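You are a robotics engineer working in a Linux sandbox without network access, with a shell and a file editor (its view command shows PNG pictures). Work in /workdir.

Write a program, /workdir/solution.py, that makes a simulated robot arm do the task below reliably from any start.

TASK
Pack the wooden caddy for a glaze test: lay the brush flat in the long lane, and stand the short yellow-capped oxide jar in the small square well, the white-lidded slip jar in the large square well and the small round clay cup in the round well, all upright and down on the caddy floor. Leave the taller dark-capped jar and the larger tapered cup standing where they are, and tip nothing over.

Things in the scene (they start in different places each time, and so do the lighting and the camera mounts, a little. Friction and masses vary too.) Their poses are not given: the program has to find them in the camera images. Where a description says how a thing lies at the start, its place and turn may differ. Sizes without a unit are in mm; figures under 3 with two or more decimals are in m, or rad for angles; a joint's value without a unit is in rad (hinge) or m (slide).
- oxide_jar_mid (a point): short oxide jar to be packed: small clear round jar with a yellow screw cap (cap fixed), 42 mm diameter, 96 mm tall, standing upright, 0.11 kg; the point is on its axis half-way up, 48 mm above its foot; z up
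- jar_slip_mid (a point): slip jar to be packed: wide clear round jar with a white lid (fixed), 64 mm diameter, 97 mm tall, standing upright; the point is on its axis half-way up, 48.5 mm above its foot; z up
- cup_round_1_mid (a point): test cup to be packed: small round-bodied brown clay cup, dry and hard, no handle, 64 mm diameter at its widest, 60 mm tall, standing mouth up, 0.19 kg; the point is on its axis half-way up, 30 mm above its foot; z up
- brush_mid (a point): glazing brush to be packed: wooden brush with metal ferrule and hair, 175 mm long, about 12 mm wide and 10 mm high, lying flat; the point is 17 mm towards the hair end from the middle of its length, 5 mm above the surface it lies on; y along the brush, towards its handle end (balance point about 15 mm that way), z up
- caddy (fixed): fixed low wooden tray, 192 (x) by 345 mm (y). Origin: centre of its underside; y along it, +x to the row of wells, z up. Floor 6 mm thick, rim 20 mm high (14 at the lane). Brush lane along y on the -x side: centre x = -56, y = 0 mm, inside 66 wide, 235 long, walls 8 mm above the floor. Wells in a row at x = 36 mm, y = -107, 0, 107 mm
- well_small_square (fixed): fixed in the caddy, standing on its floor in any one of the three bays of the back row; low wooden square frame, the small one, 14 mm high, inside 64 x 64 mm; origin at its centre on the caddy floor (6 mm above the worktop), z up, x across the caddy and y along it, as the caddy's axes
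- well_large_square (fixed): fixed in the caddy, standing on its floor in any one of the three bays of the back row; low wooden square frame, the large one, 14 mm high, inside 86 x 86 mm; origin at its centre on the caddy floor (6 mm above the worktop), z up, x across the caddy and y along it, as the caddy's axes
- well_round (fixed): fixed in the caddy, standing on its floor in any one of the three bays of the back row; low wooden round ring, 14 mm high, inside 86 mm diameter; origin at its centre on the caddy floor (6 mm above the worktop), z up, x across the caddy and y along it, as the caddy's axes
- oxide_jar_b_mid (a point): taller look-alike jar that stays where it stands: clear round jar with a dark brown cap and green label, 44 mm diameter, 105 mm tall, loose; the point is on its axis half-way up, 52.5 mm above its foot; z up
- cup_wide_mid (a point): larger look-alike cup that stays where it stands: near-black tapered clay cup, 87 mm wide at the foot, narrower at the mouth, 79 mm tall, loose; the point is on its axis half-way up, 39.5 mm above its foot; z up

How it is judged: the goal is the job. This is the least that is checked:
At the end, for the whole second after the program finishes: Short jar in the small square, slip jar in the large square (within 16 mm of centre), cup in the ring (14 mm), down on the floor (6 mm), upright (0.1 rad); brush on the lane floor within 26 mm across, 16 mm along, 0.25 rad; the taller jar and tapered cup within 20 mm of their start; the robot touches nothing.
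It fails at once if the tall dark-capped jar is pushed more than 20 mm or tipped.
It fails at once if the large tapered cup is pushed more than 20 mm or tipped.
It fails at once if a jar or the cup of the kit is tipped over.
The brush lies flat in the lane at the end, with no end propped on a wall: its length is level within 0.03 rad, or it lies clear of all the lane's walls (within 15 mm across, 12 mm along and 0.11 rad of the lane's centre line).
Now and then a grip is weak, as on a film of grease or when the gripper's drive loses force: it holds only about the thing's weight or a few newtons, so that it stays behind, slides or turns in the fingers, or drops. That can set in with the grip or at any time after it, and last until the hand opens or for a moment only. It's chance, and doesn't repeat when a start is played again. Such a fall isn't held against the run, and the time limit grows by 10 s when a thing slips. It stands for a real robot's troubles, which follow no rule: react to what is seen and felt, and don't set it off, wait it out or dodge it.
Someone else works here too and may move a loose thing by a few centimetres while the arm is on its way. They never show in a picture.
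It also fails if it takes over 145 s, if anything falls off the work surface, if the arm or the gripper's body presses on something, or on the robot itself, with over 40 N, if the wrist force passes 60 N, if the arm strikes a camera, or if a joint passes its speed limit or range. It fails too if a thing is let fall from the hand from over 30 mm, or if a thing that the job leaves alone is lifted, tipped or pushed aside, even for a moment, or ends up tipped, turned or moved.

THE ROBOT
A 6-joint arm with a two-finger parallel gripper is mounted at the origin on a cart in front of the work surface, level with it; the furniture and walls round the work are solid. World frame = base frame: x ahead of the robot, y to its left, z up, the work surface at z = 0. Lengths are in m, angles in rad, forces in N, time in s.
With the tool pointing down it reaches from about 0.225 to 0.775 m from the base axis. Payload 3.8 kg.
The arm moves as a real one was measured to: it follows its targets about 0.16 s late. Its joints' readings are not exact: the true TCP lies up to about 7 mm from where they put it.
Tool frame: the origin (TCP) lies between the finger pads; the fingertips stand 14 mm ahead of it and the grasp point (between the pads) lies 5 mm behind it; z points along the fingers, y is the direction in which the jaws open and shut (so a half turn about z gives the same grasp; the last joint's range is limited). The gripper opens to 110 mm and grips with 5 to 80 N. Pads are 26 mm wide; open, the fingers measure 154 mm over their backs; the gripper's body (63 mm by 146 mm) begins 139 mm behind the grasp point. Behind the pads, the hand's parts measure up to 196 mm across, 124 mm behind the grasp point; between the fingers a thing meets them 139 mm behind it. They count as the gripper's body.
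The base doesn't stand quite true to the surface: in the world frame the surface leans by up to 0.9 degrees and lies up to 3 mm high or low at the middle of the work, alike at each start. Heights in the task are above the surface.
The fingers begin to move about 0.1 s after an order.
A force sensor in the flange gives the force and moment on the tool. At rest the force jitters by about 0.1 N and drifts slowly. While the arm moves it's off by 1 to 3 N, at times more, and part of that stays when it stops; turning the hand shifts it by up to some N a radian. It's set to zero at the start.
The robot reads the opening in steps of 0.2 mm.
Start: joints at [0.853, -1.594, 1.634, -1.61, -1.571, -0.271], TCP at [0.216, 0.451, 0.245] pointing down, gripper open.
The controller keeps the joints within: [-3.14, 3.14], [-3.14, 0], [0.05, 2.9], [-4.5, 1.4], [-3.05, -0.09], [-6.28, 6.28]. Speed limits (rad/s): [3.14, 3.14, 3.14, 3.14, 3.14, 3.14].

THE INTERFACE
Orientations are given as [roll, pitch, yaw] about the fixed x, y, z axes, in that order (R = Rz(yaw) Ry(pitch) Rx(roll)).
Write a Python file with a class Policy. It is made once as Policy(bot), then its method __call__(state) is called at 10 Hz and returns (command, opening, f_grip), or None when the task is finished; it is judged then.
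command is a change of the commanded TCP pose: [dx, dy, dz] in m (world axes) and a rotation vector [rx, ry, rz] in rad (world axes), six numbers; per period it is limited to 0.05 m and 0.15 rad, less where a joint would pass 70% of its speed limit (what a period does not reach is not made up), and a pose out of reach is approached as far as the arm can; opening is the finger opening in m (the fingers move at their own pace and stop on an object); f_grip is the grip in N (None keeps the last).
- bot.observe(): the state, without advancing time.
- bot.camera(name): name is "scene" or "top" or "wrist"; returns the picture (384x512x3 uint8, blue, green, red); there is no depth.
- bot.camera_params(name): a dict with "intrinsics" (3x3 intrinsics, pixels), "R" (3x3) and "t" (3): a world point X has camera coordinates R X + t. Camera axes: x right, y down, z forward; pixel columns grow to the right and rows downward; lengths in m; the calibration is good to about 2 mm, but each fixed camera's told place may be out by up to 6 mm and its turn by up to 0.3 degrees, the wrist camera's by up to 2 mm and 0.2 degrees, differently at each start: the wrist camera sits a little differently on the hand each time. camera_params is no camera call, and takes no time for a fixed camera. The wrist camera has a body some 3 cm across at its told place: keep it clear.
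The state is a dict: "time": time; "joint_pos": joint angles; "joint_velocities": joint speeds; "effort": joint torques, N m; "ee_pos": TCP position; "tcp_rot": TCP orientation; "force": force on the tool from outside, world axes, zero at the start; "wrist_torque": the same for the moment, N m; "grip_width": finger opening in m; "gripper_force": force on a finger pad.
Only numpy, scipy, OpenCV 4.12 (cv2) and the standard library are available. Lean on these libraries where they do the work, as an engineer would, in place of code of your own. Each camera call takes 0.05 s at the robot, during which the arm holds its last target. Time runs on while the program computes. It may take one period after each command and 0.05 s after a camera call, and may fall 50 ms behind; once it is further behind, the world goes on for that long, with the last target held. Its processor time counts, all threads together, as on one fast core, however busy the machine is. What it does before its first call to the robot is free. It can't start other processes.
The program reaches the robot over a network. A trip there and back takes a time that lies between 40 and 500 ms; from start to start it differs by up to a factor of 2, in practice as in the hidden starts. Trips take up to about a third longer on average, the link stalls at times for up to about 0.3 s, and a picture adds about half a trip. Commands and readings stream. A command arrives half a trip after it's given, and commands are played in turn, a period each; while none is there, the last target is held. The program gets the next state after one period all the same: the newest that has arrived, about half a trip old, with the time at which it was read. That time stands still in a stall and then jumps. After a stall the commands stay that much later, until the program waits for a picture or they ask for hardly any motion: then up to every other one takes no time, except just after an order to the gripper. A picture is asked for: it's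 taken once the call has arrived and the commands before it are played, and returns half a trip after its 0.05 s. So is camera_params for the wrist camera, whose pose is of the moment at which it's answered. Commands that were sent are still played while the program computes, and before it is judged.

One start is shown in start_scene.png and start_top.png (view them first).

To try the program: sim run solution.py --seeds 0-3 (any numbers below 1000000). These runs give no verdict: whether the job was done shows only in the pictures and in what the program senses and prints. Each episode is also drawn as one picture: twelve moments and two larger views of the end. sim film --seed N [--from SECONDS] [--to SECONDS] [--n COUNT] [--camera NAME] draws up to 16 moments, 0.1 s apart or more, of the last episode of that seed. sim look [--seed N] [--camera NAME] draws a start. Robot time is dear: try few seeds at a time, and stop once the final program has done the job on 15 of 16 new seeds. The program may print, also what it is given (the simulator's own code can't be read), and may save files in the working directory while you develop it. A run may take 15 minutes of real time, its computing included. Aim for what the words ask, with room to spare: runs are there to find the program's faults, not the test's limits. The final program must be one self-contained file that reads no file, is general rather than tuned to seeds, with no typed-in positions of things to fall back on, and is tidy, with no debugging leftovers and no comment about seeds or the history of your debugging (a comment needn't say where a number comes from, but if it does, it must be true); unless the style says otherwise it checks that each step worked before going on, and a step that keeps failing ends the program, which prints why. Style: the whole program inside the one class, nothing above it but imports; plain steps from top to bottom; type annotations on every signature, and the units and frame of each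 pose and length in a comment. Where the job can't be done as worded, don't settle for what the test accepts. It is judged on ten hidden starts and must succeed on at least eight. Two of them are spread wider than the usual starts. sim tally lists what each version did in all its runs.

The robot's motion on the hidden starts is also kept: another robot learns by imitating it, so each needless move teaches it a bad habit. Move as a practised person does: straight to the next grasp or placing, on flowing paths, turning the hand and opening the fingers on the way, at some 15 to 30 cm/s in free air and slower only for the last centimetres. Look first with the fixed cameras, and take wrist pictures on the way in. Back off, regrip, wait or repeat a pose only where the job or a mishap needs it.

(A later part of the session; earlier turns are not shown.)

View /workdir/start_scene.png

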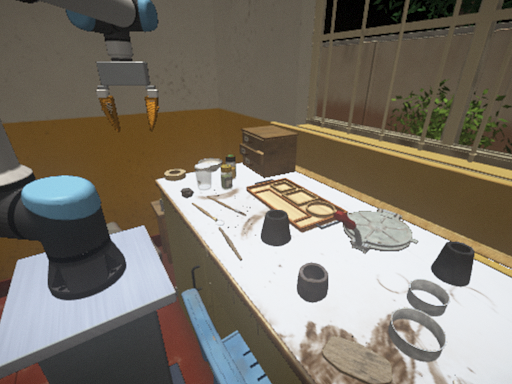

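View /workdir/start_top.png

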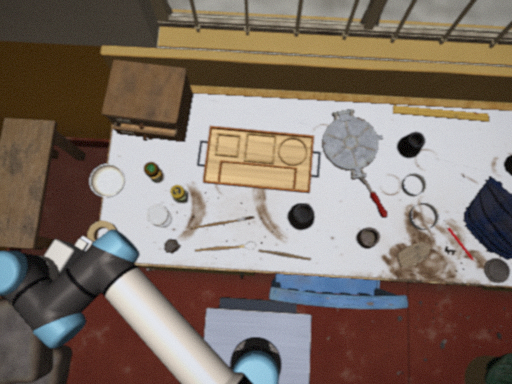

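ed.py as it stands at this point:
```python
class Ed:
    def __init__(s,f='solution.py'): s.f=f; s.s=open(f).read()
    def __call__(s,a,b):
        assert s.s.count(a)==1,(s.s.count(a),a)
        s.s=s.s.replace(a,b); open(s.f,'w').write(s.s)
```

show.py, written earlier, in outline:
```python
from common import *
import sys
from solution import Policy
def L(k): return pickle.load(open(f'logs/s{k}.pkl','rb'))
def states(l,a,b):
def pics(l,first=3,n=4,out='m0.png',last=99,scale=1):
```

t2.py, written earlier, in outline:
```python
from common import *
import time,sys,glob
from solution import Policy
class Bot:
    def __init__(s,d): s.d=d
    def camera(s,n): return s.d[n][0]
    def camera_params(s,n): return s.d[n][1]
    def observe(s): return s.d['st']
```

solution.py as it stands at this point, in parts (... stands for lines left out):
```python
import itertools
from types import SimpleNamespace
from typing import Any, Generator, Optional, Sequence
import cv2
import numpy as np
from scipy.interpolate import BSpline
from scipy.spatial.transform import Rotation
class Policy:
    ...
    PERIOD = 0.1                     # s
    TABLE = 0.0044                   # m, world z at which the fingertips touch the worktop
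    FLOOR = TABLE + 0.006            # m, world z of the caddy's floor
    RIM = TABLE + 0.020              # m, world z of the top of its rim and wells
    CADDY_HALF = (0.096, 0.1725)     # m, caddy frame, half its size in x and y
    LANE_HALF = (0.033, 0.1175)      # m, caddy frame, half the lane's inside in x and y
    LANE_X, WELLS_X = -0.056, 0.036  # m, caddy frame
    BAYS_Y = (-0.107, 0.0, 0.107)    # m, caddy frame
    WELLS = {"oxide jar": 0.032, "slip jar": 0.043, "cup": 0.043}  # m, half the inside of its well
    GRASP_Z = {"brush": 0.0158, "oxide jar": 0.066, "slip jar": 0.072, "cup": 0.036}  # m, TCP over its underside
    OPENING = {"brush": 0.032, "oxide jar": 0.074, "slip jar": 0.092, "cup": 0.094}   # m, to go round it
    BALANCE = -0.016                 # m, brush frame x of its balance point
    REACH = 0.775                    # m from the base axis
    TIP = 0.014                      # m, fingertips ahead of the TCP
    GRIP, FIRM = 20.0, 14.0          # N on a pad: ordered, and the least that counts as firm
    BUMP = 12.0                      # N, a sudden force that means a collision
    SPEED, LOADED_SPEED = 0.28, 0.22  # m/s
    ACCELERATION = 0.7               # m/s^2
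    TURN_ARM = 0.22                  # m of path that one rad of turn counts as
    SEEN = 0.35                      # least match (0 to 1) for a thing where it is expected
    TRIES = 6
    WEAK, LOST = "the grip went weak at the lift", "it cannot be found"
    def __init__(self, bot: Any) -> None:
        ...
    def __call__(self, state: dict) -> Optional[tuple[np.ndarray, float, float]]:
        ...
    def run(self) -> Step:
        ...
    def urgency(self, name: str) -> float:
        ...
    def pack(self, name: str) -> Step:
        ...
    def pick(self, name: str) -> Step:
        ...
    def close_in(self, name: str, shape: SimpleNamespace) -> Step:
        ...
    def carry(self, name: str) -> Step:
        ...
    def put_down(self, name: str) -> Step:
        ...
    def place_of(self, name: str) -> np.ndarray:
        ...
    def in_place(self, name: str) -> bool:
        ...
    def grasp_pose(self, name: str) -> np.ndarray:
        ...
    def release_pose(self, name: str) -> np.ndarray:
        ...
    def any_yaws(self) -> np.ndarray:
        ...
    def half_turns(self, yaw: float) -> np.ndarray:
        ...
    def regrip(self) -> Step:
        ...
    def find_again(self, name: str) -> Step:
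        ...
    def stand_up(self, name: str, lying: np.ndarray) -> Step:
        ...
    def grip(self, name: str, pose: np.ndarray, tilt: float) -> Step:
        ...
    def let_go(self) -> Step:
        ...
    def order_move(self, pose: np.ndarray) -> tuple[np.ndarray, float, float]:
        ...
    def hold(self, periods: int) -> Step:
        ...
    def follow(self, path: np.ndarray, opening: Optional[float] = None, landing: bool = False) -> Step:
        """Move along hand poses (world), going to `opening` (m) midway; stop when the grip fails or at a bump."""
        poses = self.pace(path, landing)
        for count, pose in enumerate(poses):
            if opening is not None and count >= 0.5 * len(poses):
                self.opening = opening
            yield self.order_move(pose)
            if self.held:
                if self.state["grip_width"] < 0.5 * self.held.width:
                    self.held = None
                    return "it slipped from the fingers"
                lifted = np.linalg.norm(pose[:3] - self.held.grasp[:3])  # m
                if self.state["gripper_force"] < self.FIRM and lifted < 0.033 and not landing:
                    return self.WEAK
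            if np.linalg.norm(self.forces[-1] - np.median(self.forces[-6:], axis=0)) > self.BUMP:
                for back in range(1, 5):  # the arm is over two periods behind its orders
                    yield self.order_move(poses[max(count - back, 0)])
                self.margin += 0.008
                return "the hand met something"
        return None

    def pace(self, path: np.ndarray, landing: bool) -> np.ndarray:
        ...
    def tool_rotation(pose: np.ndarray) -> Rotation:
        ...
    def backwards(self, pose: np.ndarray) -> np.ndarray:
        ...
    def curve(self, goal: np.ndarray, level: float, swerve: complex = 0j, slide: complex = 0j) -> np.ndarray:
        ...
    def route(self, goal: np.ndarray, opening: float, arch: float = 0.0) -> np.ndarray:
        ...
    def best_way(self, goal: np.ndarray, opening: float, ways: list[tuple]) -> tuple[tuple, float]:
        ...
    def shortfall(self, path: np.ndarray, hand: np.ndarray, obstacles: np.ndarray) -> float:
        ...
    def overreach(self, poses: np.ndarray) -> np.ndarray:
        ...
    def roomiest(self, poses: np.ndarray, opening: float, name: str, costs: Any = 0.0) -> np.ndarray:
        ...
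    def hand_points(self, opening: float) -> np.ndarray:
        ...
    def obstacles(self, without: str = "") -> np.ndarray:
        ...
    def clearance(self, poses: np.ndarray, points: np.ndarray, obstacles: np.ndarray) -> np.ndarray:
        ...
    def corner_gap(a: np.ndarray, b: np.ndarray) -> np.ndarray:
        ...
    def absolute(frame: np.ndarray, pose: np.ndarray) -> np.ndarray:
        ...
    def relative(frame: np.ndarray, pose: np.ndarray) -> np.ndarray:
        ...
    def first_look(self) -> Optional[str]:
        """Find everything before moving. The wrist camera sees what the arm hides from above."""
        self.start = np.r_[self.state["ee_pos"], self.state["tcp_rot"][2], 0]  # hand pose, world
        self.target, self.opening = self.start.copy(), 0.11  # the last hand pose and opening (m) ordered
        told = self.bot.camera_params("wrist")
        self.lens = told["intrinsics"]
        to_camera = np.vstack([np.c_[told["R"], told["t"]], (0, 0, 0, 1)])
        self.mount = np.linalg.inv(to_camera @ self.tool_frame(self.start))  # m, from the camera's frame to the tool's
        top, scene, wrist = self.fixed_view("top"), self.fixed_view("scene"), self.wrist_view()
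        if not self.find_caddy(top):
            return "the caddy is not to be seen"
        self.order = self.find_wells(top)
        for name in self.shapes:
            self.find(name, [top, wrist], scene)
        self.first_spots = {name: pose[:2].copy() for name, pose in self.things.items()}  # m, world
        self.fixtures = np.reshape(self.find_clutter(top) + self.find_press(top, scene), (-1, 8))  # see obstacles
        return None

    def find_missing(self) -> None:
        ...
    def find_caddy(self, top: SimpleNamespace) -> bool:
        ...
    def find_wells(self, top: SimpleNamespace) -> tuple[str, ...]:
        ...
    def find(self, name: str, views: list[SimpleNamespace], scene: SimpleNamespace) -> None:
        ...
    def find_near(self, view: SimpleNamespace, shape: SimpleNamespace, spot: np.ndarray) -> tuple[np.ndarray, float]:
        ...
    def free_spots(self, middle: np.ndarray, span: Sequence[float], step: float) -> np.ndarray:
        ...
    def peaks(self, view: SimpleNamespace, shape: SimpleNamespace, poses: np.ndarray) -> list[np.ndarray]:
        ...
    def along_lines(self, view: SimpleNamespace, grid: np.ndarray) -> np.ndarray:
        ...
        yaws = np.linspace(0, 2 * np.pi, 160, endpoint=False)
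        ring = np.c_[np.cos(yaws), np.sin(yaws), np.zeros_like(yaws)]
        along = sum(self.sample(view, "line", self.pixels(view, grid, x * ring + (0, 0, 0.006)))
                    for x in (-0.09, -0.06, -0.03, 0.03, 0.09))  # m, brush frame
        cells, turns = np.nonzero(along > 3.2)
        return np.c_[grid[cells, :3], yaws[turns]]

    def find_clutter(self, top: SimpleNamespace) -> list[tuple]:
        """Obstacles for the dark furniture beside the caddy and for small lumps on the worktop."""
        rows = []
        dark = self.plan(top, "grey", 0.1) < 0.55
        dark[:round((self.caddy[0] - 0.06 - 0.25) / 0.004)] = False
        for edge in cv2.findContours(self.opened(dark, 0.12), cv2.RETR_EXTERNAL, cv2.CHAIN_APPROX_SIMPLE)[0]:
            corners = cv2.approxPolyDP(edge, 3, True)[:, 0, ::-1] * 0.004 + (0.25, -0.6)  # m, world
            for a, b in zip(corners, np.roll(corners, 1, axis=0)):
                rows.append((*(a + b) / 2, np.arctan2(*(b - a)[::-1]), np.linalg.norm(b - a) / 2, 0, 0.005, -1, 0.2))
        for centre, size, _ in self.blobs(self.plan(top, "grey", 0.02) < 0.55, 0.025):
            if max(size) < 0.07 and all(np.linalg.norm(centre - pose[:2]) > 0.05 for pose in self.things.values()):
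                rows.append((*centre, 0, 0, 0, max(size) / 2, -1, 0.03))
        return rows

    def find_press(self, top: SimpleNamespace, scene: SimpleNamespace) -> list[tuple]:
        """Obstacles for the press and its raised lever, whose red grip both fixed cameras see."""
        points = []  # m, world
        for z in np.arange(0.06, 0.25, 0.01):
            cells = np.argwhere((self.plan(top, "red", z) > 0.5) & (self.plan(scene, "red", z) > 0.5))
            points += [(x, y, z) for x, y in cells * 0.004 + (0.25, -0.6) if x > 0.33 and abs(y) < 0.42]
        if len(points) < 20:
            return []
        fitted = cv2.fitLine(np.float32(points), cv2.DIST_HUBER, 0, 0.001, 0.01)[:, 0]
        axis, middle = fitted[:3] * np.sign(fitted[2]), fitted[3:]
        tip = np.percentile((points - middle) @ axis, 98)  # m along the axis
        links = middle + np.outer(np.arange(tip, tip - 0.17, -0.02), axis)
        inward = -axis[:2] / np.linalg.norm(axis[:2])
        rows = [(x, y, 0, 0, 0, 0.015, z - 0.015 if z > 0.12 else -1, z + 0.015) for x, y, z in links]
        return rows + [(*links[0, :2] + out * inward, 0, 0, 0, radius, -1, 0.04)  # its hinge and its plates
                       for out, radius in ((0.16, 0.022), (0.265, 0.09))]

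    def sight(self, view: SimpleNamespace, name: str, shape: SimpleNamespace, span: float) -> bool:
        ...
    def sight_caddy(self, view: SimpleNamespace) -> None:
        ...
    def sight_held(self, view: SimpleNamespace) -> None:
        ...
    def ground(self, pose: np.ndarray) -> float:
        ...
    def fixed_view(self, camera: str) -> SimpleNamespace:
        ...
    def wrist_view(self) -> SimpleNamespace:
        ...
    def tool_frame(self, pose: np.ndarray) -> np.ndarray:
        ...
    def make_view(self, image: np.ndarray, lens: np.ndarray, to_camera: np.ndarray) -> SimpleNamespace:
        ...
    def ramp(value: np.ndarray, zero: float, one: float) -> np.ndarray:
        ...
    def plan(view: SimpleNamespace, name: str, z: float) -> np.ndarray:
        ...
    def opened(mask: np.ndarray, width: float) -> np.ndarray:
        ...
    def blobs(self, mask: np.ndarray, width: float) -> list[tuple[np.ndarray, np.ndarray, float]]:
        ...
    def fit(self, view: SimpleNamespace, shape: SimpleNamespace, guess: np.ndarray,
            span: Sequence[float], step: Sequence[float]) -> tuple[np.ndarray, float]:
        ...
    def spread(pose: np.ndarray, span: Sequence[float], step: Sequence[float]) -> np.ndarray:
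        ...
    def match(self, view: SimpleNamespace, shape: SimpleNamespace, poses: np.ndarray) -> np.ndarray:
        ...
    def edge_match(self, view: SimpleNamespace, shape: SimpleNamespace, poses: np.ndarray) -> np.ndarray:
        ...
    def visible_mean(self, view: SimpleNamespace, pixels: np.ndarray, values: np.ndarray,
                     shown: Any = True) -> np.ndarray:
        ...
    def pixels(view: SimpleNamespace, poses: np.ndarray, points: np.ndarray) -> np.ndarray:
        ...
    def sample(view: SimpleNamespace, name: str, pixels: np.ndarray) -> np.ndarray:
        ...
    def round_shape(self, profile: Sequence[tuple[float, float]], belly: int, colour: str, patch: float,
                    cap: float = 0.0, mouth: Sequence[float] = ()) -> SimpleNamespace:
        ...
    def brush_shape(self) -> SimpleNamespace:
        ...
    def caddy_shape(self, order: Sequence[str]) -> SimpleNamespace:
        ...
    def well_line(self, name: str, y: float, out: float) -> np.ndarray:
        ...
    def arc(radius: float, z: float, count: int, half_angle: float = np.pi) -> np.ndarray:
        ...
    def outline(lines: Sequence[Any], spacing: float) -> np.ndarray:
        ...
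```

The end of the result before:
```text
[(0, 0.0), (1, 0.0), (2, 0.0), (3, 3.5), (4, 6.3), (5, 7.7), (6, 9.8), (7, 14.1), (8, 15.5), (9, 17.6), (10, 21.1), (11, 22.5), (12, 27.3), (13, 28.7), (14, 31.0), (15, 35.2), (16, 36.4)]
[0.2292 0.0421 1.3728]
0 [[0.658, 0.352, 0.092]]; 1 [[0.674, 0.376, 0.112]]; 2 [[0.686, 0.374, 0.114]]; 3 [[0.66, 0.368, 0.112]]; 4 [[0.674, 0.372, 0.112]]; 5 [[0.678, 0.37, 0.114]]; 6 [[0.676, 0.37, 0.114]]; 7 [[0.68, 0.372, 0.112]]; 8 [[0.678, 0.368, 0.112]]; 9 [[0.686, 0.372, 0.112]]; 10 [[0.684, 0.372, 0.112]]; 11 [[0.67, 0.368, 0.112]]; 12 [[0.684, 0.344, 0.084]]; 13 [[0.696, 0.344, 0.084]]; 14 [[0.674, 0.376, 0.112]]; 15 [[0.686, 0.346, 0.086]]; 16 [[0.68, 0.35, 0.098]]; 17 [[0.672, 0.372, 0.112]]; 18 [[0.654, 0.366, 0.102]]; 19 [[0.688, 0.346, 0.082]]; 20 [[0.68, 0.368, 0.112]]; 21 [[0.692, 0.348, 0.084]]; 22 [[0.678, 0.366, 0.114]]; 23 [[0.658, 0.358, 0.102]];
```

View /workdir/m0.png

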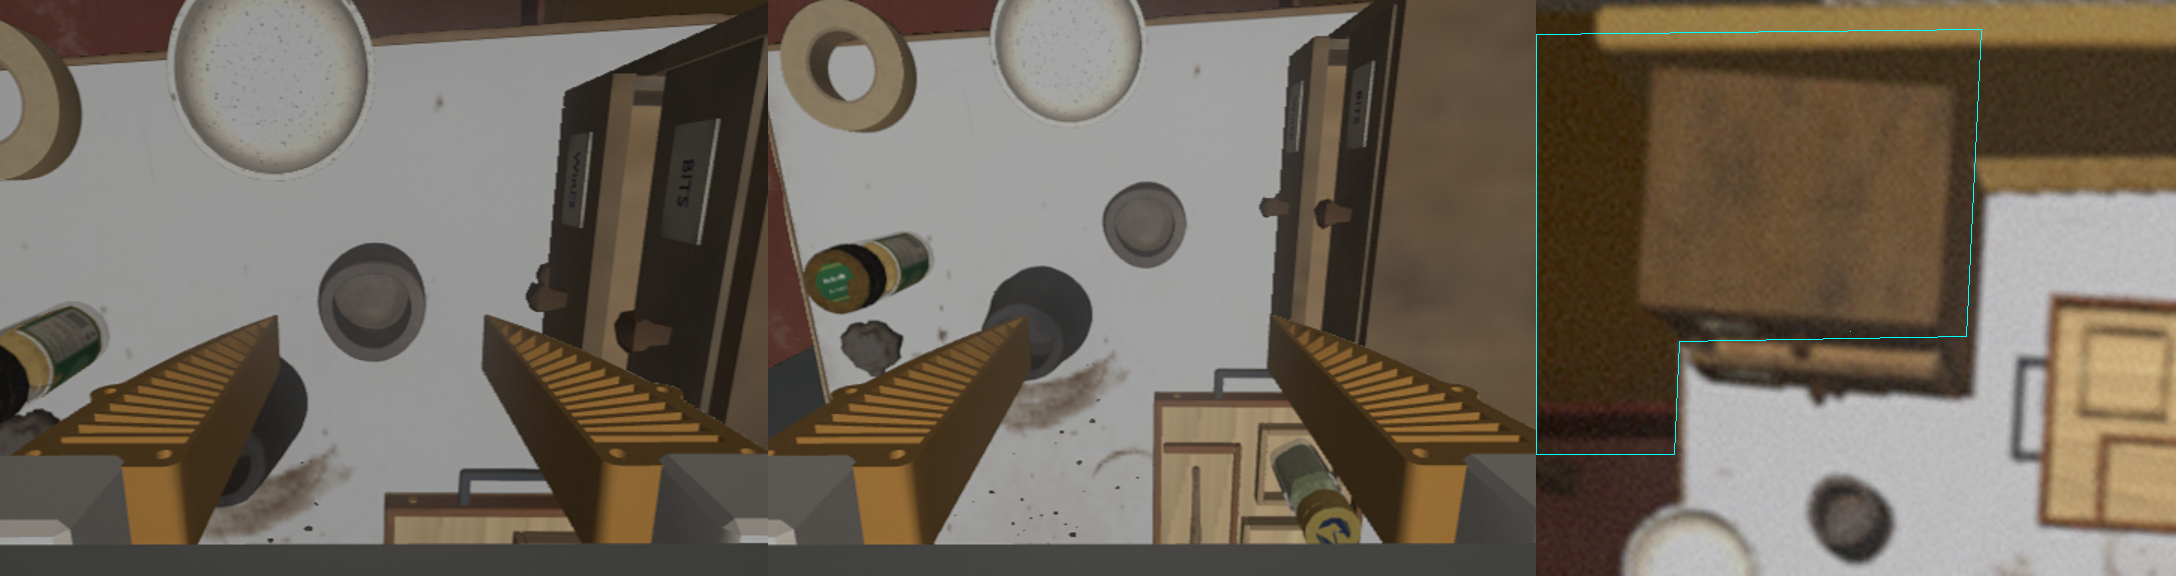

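```bash
cd /workdir && export OMP_NUM_THREADS=1; python3 - <<'E'
from ed import Ed
rep=Ed()
rep('''        dark = self.plan(top, "grey", 0.1) < 0.55
        dark[:round((self.caddy[0] - 0.06 - 0.25) / 0.004)] = False
        for edge in cv2.findContours(self.opened(dark, 0.12), cv2.RETR_EXTERNAL, cv2.CHAIN_APPROX_SIMPLE)[0]:
            corners = cv2.approxPolyDP(edge, 3, True)[:, 0, ::-1] * 0.004 + (0.25, -0.6)  # m, world
''','''        dark = np.uint8(self.plan(top, "grey", 0.1) < 0.55)
        dark = cv2.morphologyEx(dark, cv2.MORPH_CLOSE, np.ones((9, 1)))  # over the pale rim of an open drawer
        dark[:round((self.caddy[0] - 0.09 - 0.25) / 0.004)] = 0
        for edge in cv2.findContours(self.opened(dark, 0.12), cv2.RETR_EXTERNAL, cv2.CHAIN_APPROX_SIMPLE)[0]:
            corners = cv2.approxPolyDP(edge, 3, True)[:, 0, ::-1] * 0.004 + (0.25, -0.6)  # m, world
            corners[:, 0] -= 0.012  # knobs stand out towards the robot
''')
rep('''                    yield self.order_move(poses[max(count - back, 0)])
                self.margin += 0.008
''','''                    yield self.order_move(poses[max(count - back, 0)])
                yield from self.hold(6)  # until the force has eased
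                self.margin += 0.008
''')
E
python3 -c "
from show import *
l=L(206);cp=lambda v:dict(intrinsics=v[2],R=v[3][:,:3],t=v[3][:,3]);V=l['views']
print('knob',tri((cp(V[9]),(528/1.5,297/1.5)),(cp(V[10]),((1261-768)/1.5,207/1.5))),'upper',tri((cp(V[9]),(616/1.5,330/1.5)),(cp(V[10]),((1316-768)/1.5,213/1.5))))
print('drawer corner',tri((cp(V[9]),(612/1.5,74/1.5)),(cp(V[10]),((1315-768)/1.5,38/1.5))),'top front',tri((cp(V[9]),(612/1.5,74/1.5)),(cp(V[10]),((1315-768)/1.5,38/1.5))))
import t2
I=[]
for k in range(24):
    Q,d=t2.start(k)[:2];r=.002;o=ortho(*d['top'],.1,x0=.4,x1=.95,y0=0,y1=.6,res=r)
    for x,y,a,hx,hy,rr,lo,hi in Q.fixtures:
        px=lambda p:(int((.6-p[1])/r),int((.95-p[0])/r));e=hx*np.r_[np.cos(a),np.sin(a)];cv2.line(o,px((x,y)+e),px((x,y)-e),(255,255,0),1);cv2.circle(o,px((x,y)),int(rr/r),(255,255,0),1)
    I.append(cv2.putText(o,str(k),(5,20),0,.7,(0,255,255),2))
    f=Q.fixtures;f=f[(f[:,7]==.2)&(f[:,1]<.2)];print(k,np.round(f[:,:2],2).tolist(),end='; ') if len(f) else 0
cv2.imwrite('m0.png',grid(I,6))
"
```

View /workdir/m0.png

```text
knob (array([0.6441, 0.3886, 0.0875]), [np.float64(0.5), np.float64(0.5)]) upper (array([0.6624, 0.3875, 0.1405]), [np.float64(0.7), np.float64(0.7)])
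drawer corner (array([0.6726, 0.4872, 0.1007]), [np.float64(0.3), np.float64(0.3)]) top front (array([0.6726, 0.4872, 0.1007]), [np.float64(0.3), np.float64(0.3)])
0 [[0.76, -0.55], [0.85, -0.6], [0.93, -0.48], [0.87, -0.36], [0.8, -0.41], [0.78, -0.49], [0.8, 0.16], [0.87, 0.07]]; 1 [[0.79, -0.18], [0.86, -0.26], [0.93, -0.18], [0.86, -0.1], [0.79, -0.4], [0.86, -0.48], [0.93, -0.4], [0.86, -0.32], [0.79, -0.55], [0.85, -0.6], [0.91, -0.55], [0.85, -0.5]]; 2 [[0.76, -0.56], [0.85, -0.6], [0.93, -0.42], [0.87, -0.24], [0.8, -0.38], [0.78, -0.53], [0.8, 0.01], [0.87, -0.24], [0.93, 0.18]]; 3 [[0.76, -0.56], [0.85, -0.6], [0.93, -0.54], [0.87, -0.47], [0.8, -0.49], [0.78, -0.51]]; 9 [[0.81, -0.18], [0.87, -0.6], [0.93, -0.0]]; 11 [[0.75, -0.56], [0.83, -0.6], [0.91, -0.47], [0.92, -0.35], [0.93, -0.27], [0.92, -0.2], [0.91, -0.11], [0.85, -0.02], [0.79, -0.26], [0.77, -0.51], [0.79, 0.12], [0.85, -0.0], [0.91, 0.18]]; 13 [[0.82, -0.18], [0.87, -0.6], [0.93, -0.0]]; 17 [[0.79, -0.36], [0.86, -0.42], [0.93, -0.36], [0.86, -0.3]]; 18 [[0.77, -0.52], [0.85, -0.6], [0.93, -0.33], [0.87, -0.06], [0.8, -0.24], [0.78, -0.43]]; 21 [[0.81, -0.48], [0.88, -0.6], [0.93, -0.48], [0.87, -0.35], [0.82, 0.16], [0.88, 0.07]]; 23 [[0.76, -0.53], [0.85, -0.6], [0.93, -0.34], [0.87, -0.08], [0.8, -0.27], [0.78, -0.45]];
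```

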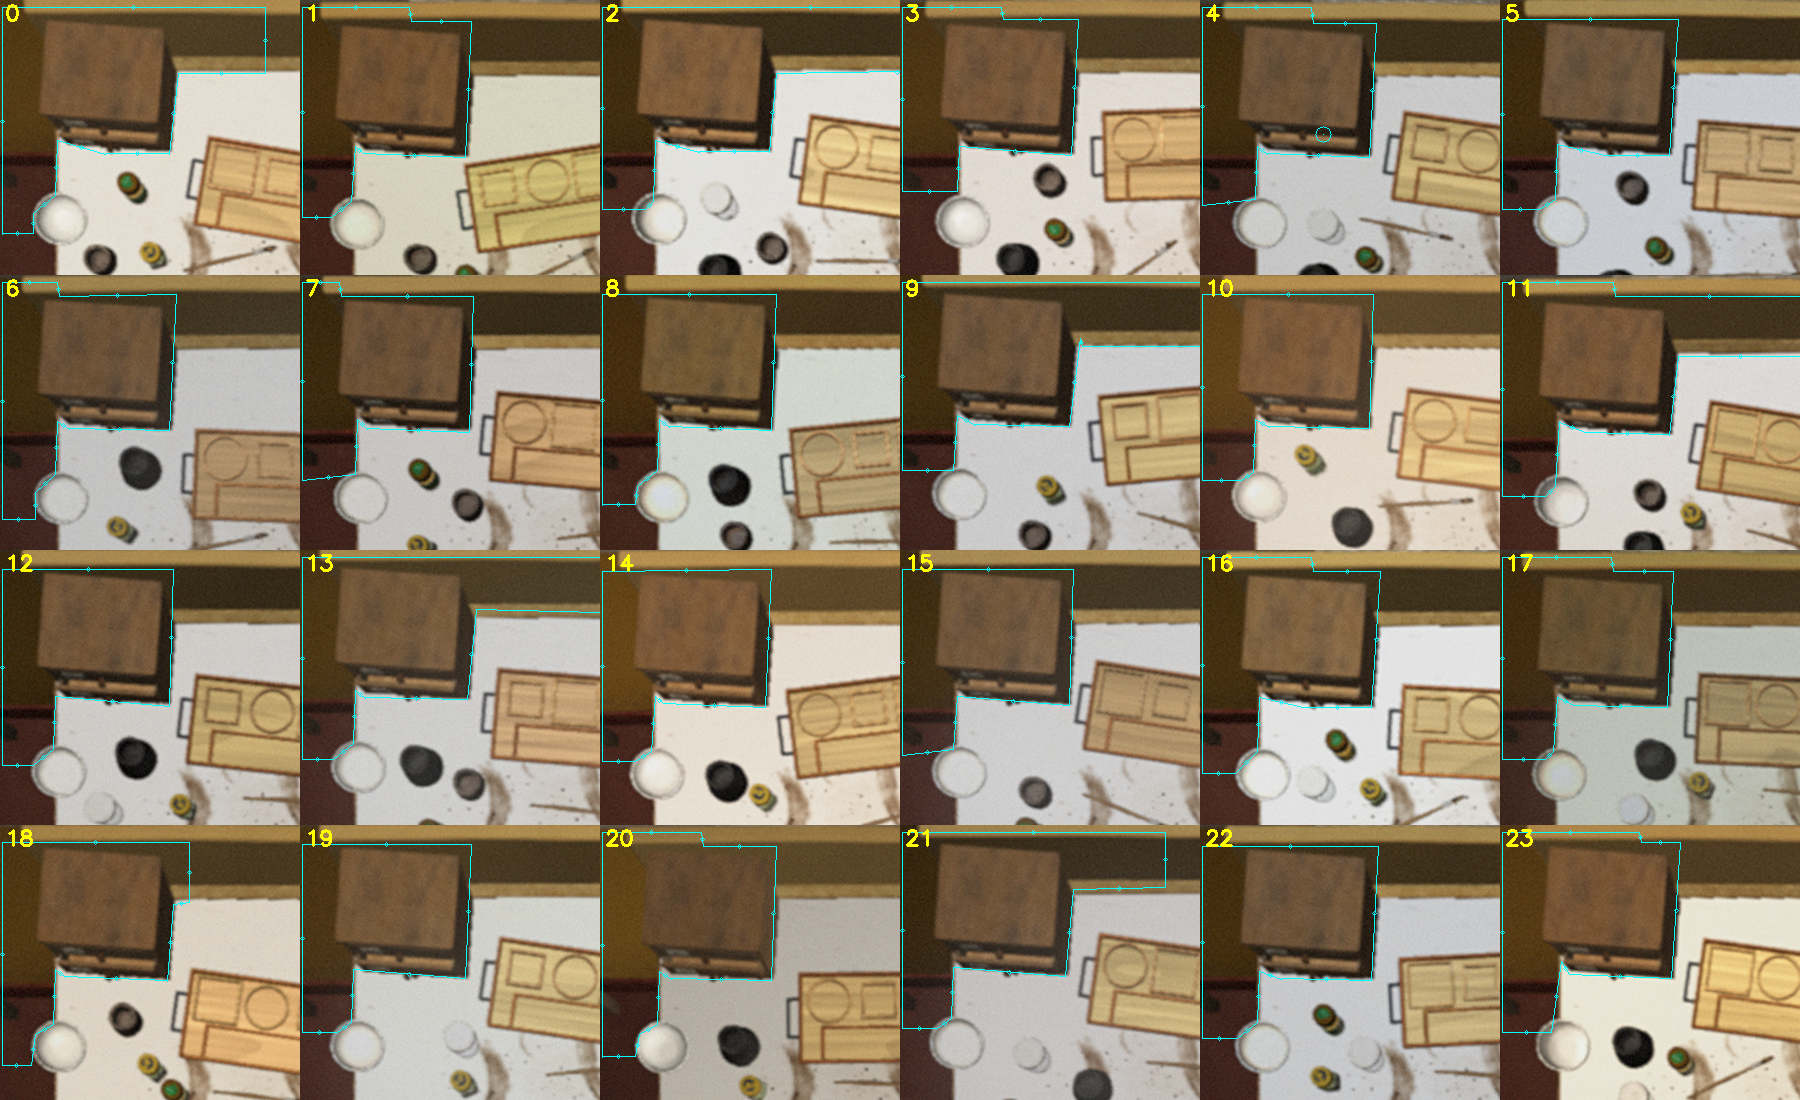

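```bash
cd /workdir && export OMP_NUM_THREADS=1; cat > t19.py <<'E'
from t2 import *
I=[]
for k in range(24):
    Q,d=start(k)[:2];top=Q.fixed_view('top');g=cv2.convertScaleAbs(Q.plan(top,'grey',.03),alpha=200)
    t=time.process_time();c=cv2.HoughCircles(g,cv2.HOUGH_GRADIENT,1,12,param1=float(sys.argv[1]),param2=float(sys.argv[2]),minRadius=8,maxRadius=14);t=time.process_time()-t
    o=cv2.cvtColor(cv2.resize(g,None,fx=1.5,fy=1.5),cv2.COLOR_GRAY2BGR)
    for u,v,r in (c[0] if c is not None else []):
        p=np.r_[.25+.004*v,-.6+.004*u,0,0]
        ok=Q.ground(p)==Q.TABLE and all(np.linalg.norm(p[:2]-q[:2])>.004*r+.025 for q in Q.things.values())
        cv2.circle(o,(int(u*1.5),int(v*1.5)),int(r*1.5),(0,0,255) if ok else (255,200,0),1)
    I.append(cv2.putText(o[::-1,::-1].copy(),str(k),(5,20),0,.7,(0,255,255),2))
print(t);cv2.imwrite('m0.png',grid(I,4))
E
python3 t19.py 50 20
```

View /workdir/m0.png

```text
0.0006854510000025016
```

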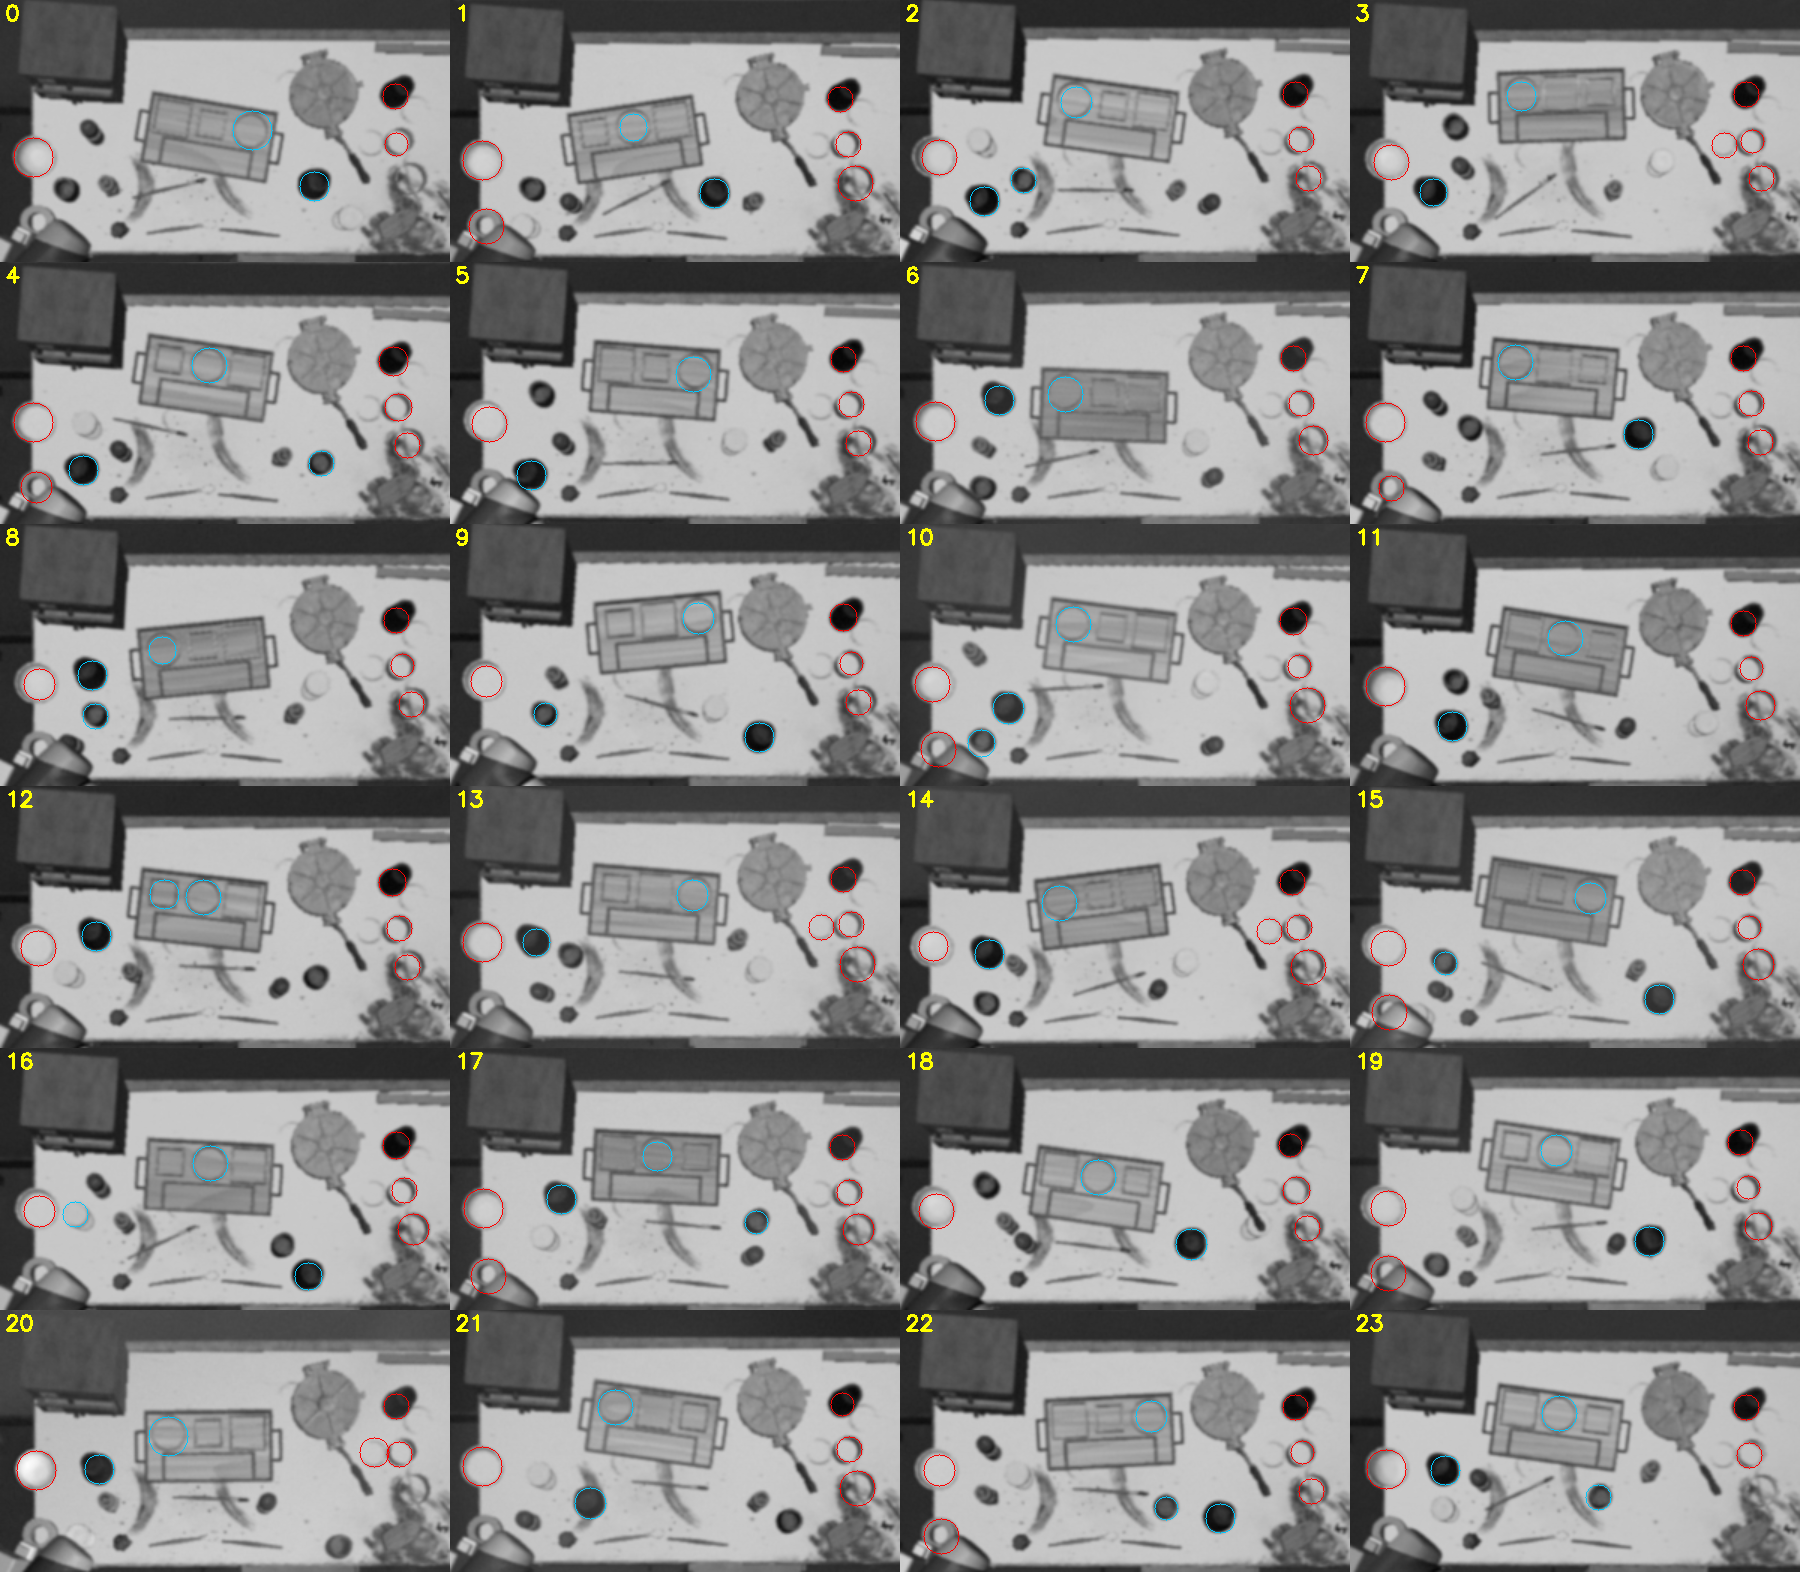

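```bash
cd /workdir && export OMP_NUM_THREADS=1; python3 - <<'E'
from ed import Ed
rep=Ed();s=rep.s
a=s.index('    def find_clutter(');b=s.index('    def find_press(')
rep(s[a:b],'''    def find_furniture(self, top: SimpleNamespace) -> list[tuple]:
        """Obstacles along the outline of the dark furniture beside and behind the caddy."""
        dark = np.uint8(self.plan(top, "grey", 0.1) < 0.55)
        dark = cv2.morphologyEx(dark, cv2.MORPH_CLOSE, np.ones((9, 1)))  # over the pale rim of an open drawer
        dark[:round((self.caddy[0] - 0.09 - 0.25) / 0.004)] = 0
        rows = []
        for edge in cv2.findContours(self.opened(dark, 0.12), cv2.RETR_EXTERNAL, cv2.CHAIN_APPROX_SIMPLE)[0]:
            corners = cv2.approxPolyDP(edge, 3, True)[:, 0, ::-1] * 0.004 + (0.25, -0.6)  # m, world
            corners[:, 0] -= 0.012  # knobs stand out towards the robot
            for a, b in zip(corners, np.roll(corners, 1, axis=0)):
                rows.append((*(a + b) / 2, np.arctan2(*(b - a)[::-1]), np.linalg.norm(b - a) / 2, 0, 0.005, -1, 0.2))
        return rows

    def find_clutter(self, top: SimpleNamespace, wrist: SimpleNamespace) -> list[tuple]:
        """Obstacles for the small dark lumps and the bowls and rings on the worktop."""
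        found = [(centre, max(size) / 2, 0.03)  # m: centre (world), radius, top z
                 for centre, size, _ in self.blobs(self.plan(top, "grey", 0.02) < 0.55, 0.025) if max(size) < 0.07]
        for view in (top, wrist):
            grey = cv2.convertScaleAbs(self.plan(view, "grey", 0.03), alpha=200)
            circles = cv2.HoughCircles(grey, cv2.HOUGH_GRADIENT, 1, 12, param1=50, param2=20, minRadius=8, maxRadius=14)
            if circles is not None:
                found += [(circle[1::-1] + (0.25, -0.6), circle[2] + 0.006, 0.05) for circle in 0.004 * circles[0]]
        return [(*centre, 0, 0, 0, radius, -1, z) for centre, radius, z in found
                if self.ground(np.r_[centre, 0, 0]) == self.TABLE
                and all(np.linalg.norm(centre - pose[:2]) > 0.06 for pose in self.things.values())]

''')
rep('''        self.fixtures = np.reshape(self.find_clutter(top) + self.find_press(top, scene), (-1, 8))  # see obstacles
''','''        rows = self.find_furniture(top) + self.find_clutter(top, wrist) + self.find_press(top, scene)
        self.fixtures = np.reshape(rows, (-1, 8))  # see obstacles
''')
E
python3 t2.py 'range(24)' | awk '{print $1,$2,$3,$(NF-1),$NF}' | tr '\n' ';'; python3 -c "
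import cv2,numpy as np
a,b=cv2.imread('m0.png'),cv2.imread('m1.png');cv2.imwrite('m0.png',cv2.resize(np.vstack([a,b]),None,fx=.75,fy=.75,interpolation=cv2.INTER_AREA))"; python3 t18.py 1 80
```

View /workdir/m0.png

```text
0 None 0.61s 36 [];1 None 0.61s 41 [];2 None 0.61s 35 [];3 None 0.62s 35 [];4 None 0.63s 29 [];5 None 0.63s 26 [];6 None 0.58s 29 [];7 None 0.59s 27 [];8 None 0.59s 27 [];9 None 0.61s 28 [];10 None 0.58s 27 [];11 None 0.59s 39 [];12 None 0.56s 24 [];13 None 0.57s 29 [];14 None 0.57s 29 [];15 None 0.59s 25 [];16 None 0.59s 29 [];17 None 0.56s 38 [];18 None 0.57s 36 [];19 None 0.60s 25 [];20 None 0.59s 29 [];21 None 0.58s 32 [];22 None 0.59s 26 [];23 None 0.60s 31 [];12 cup [7. 6. 9.] [ 0.41 -0.27  0.04 -2.08 -0.35] 0.631
28 slip jar [ 7. 15.  5.] [ 0.41 -0.34  0.08 -2.77  0.  ] 0.701
30 cup [ 5. 15. -0.] [ 0.45 -0.3   0.04 -2.64  0.7 ] 0.668
77 brush [17.  9. 21.] [ 0.45  0.05  0.02 -1.75  0.  ] 0.603
320 [[ 6. 11. 11.]
 [ 7. 16. 16.]
 [ 7. 22. 22.]] 0.7539317609197326 0.05625
```

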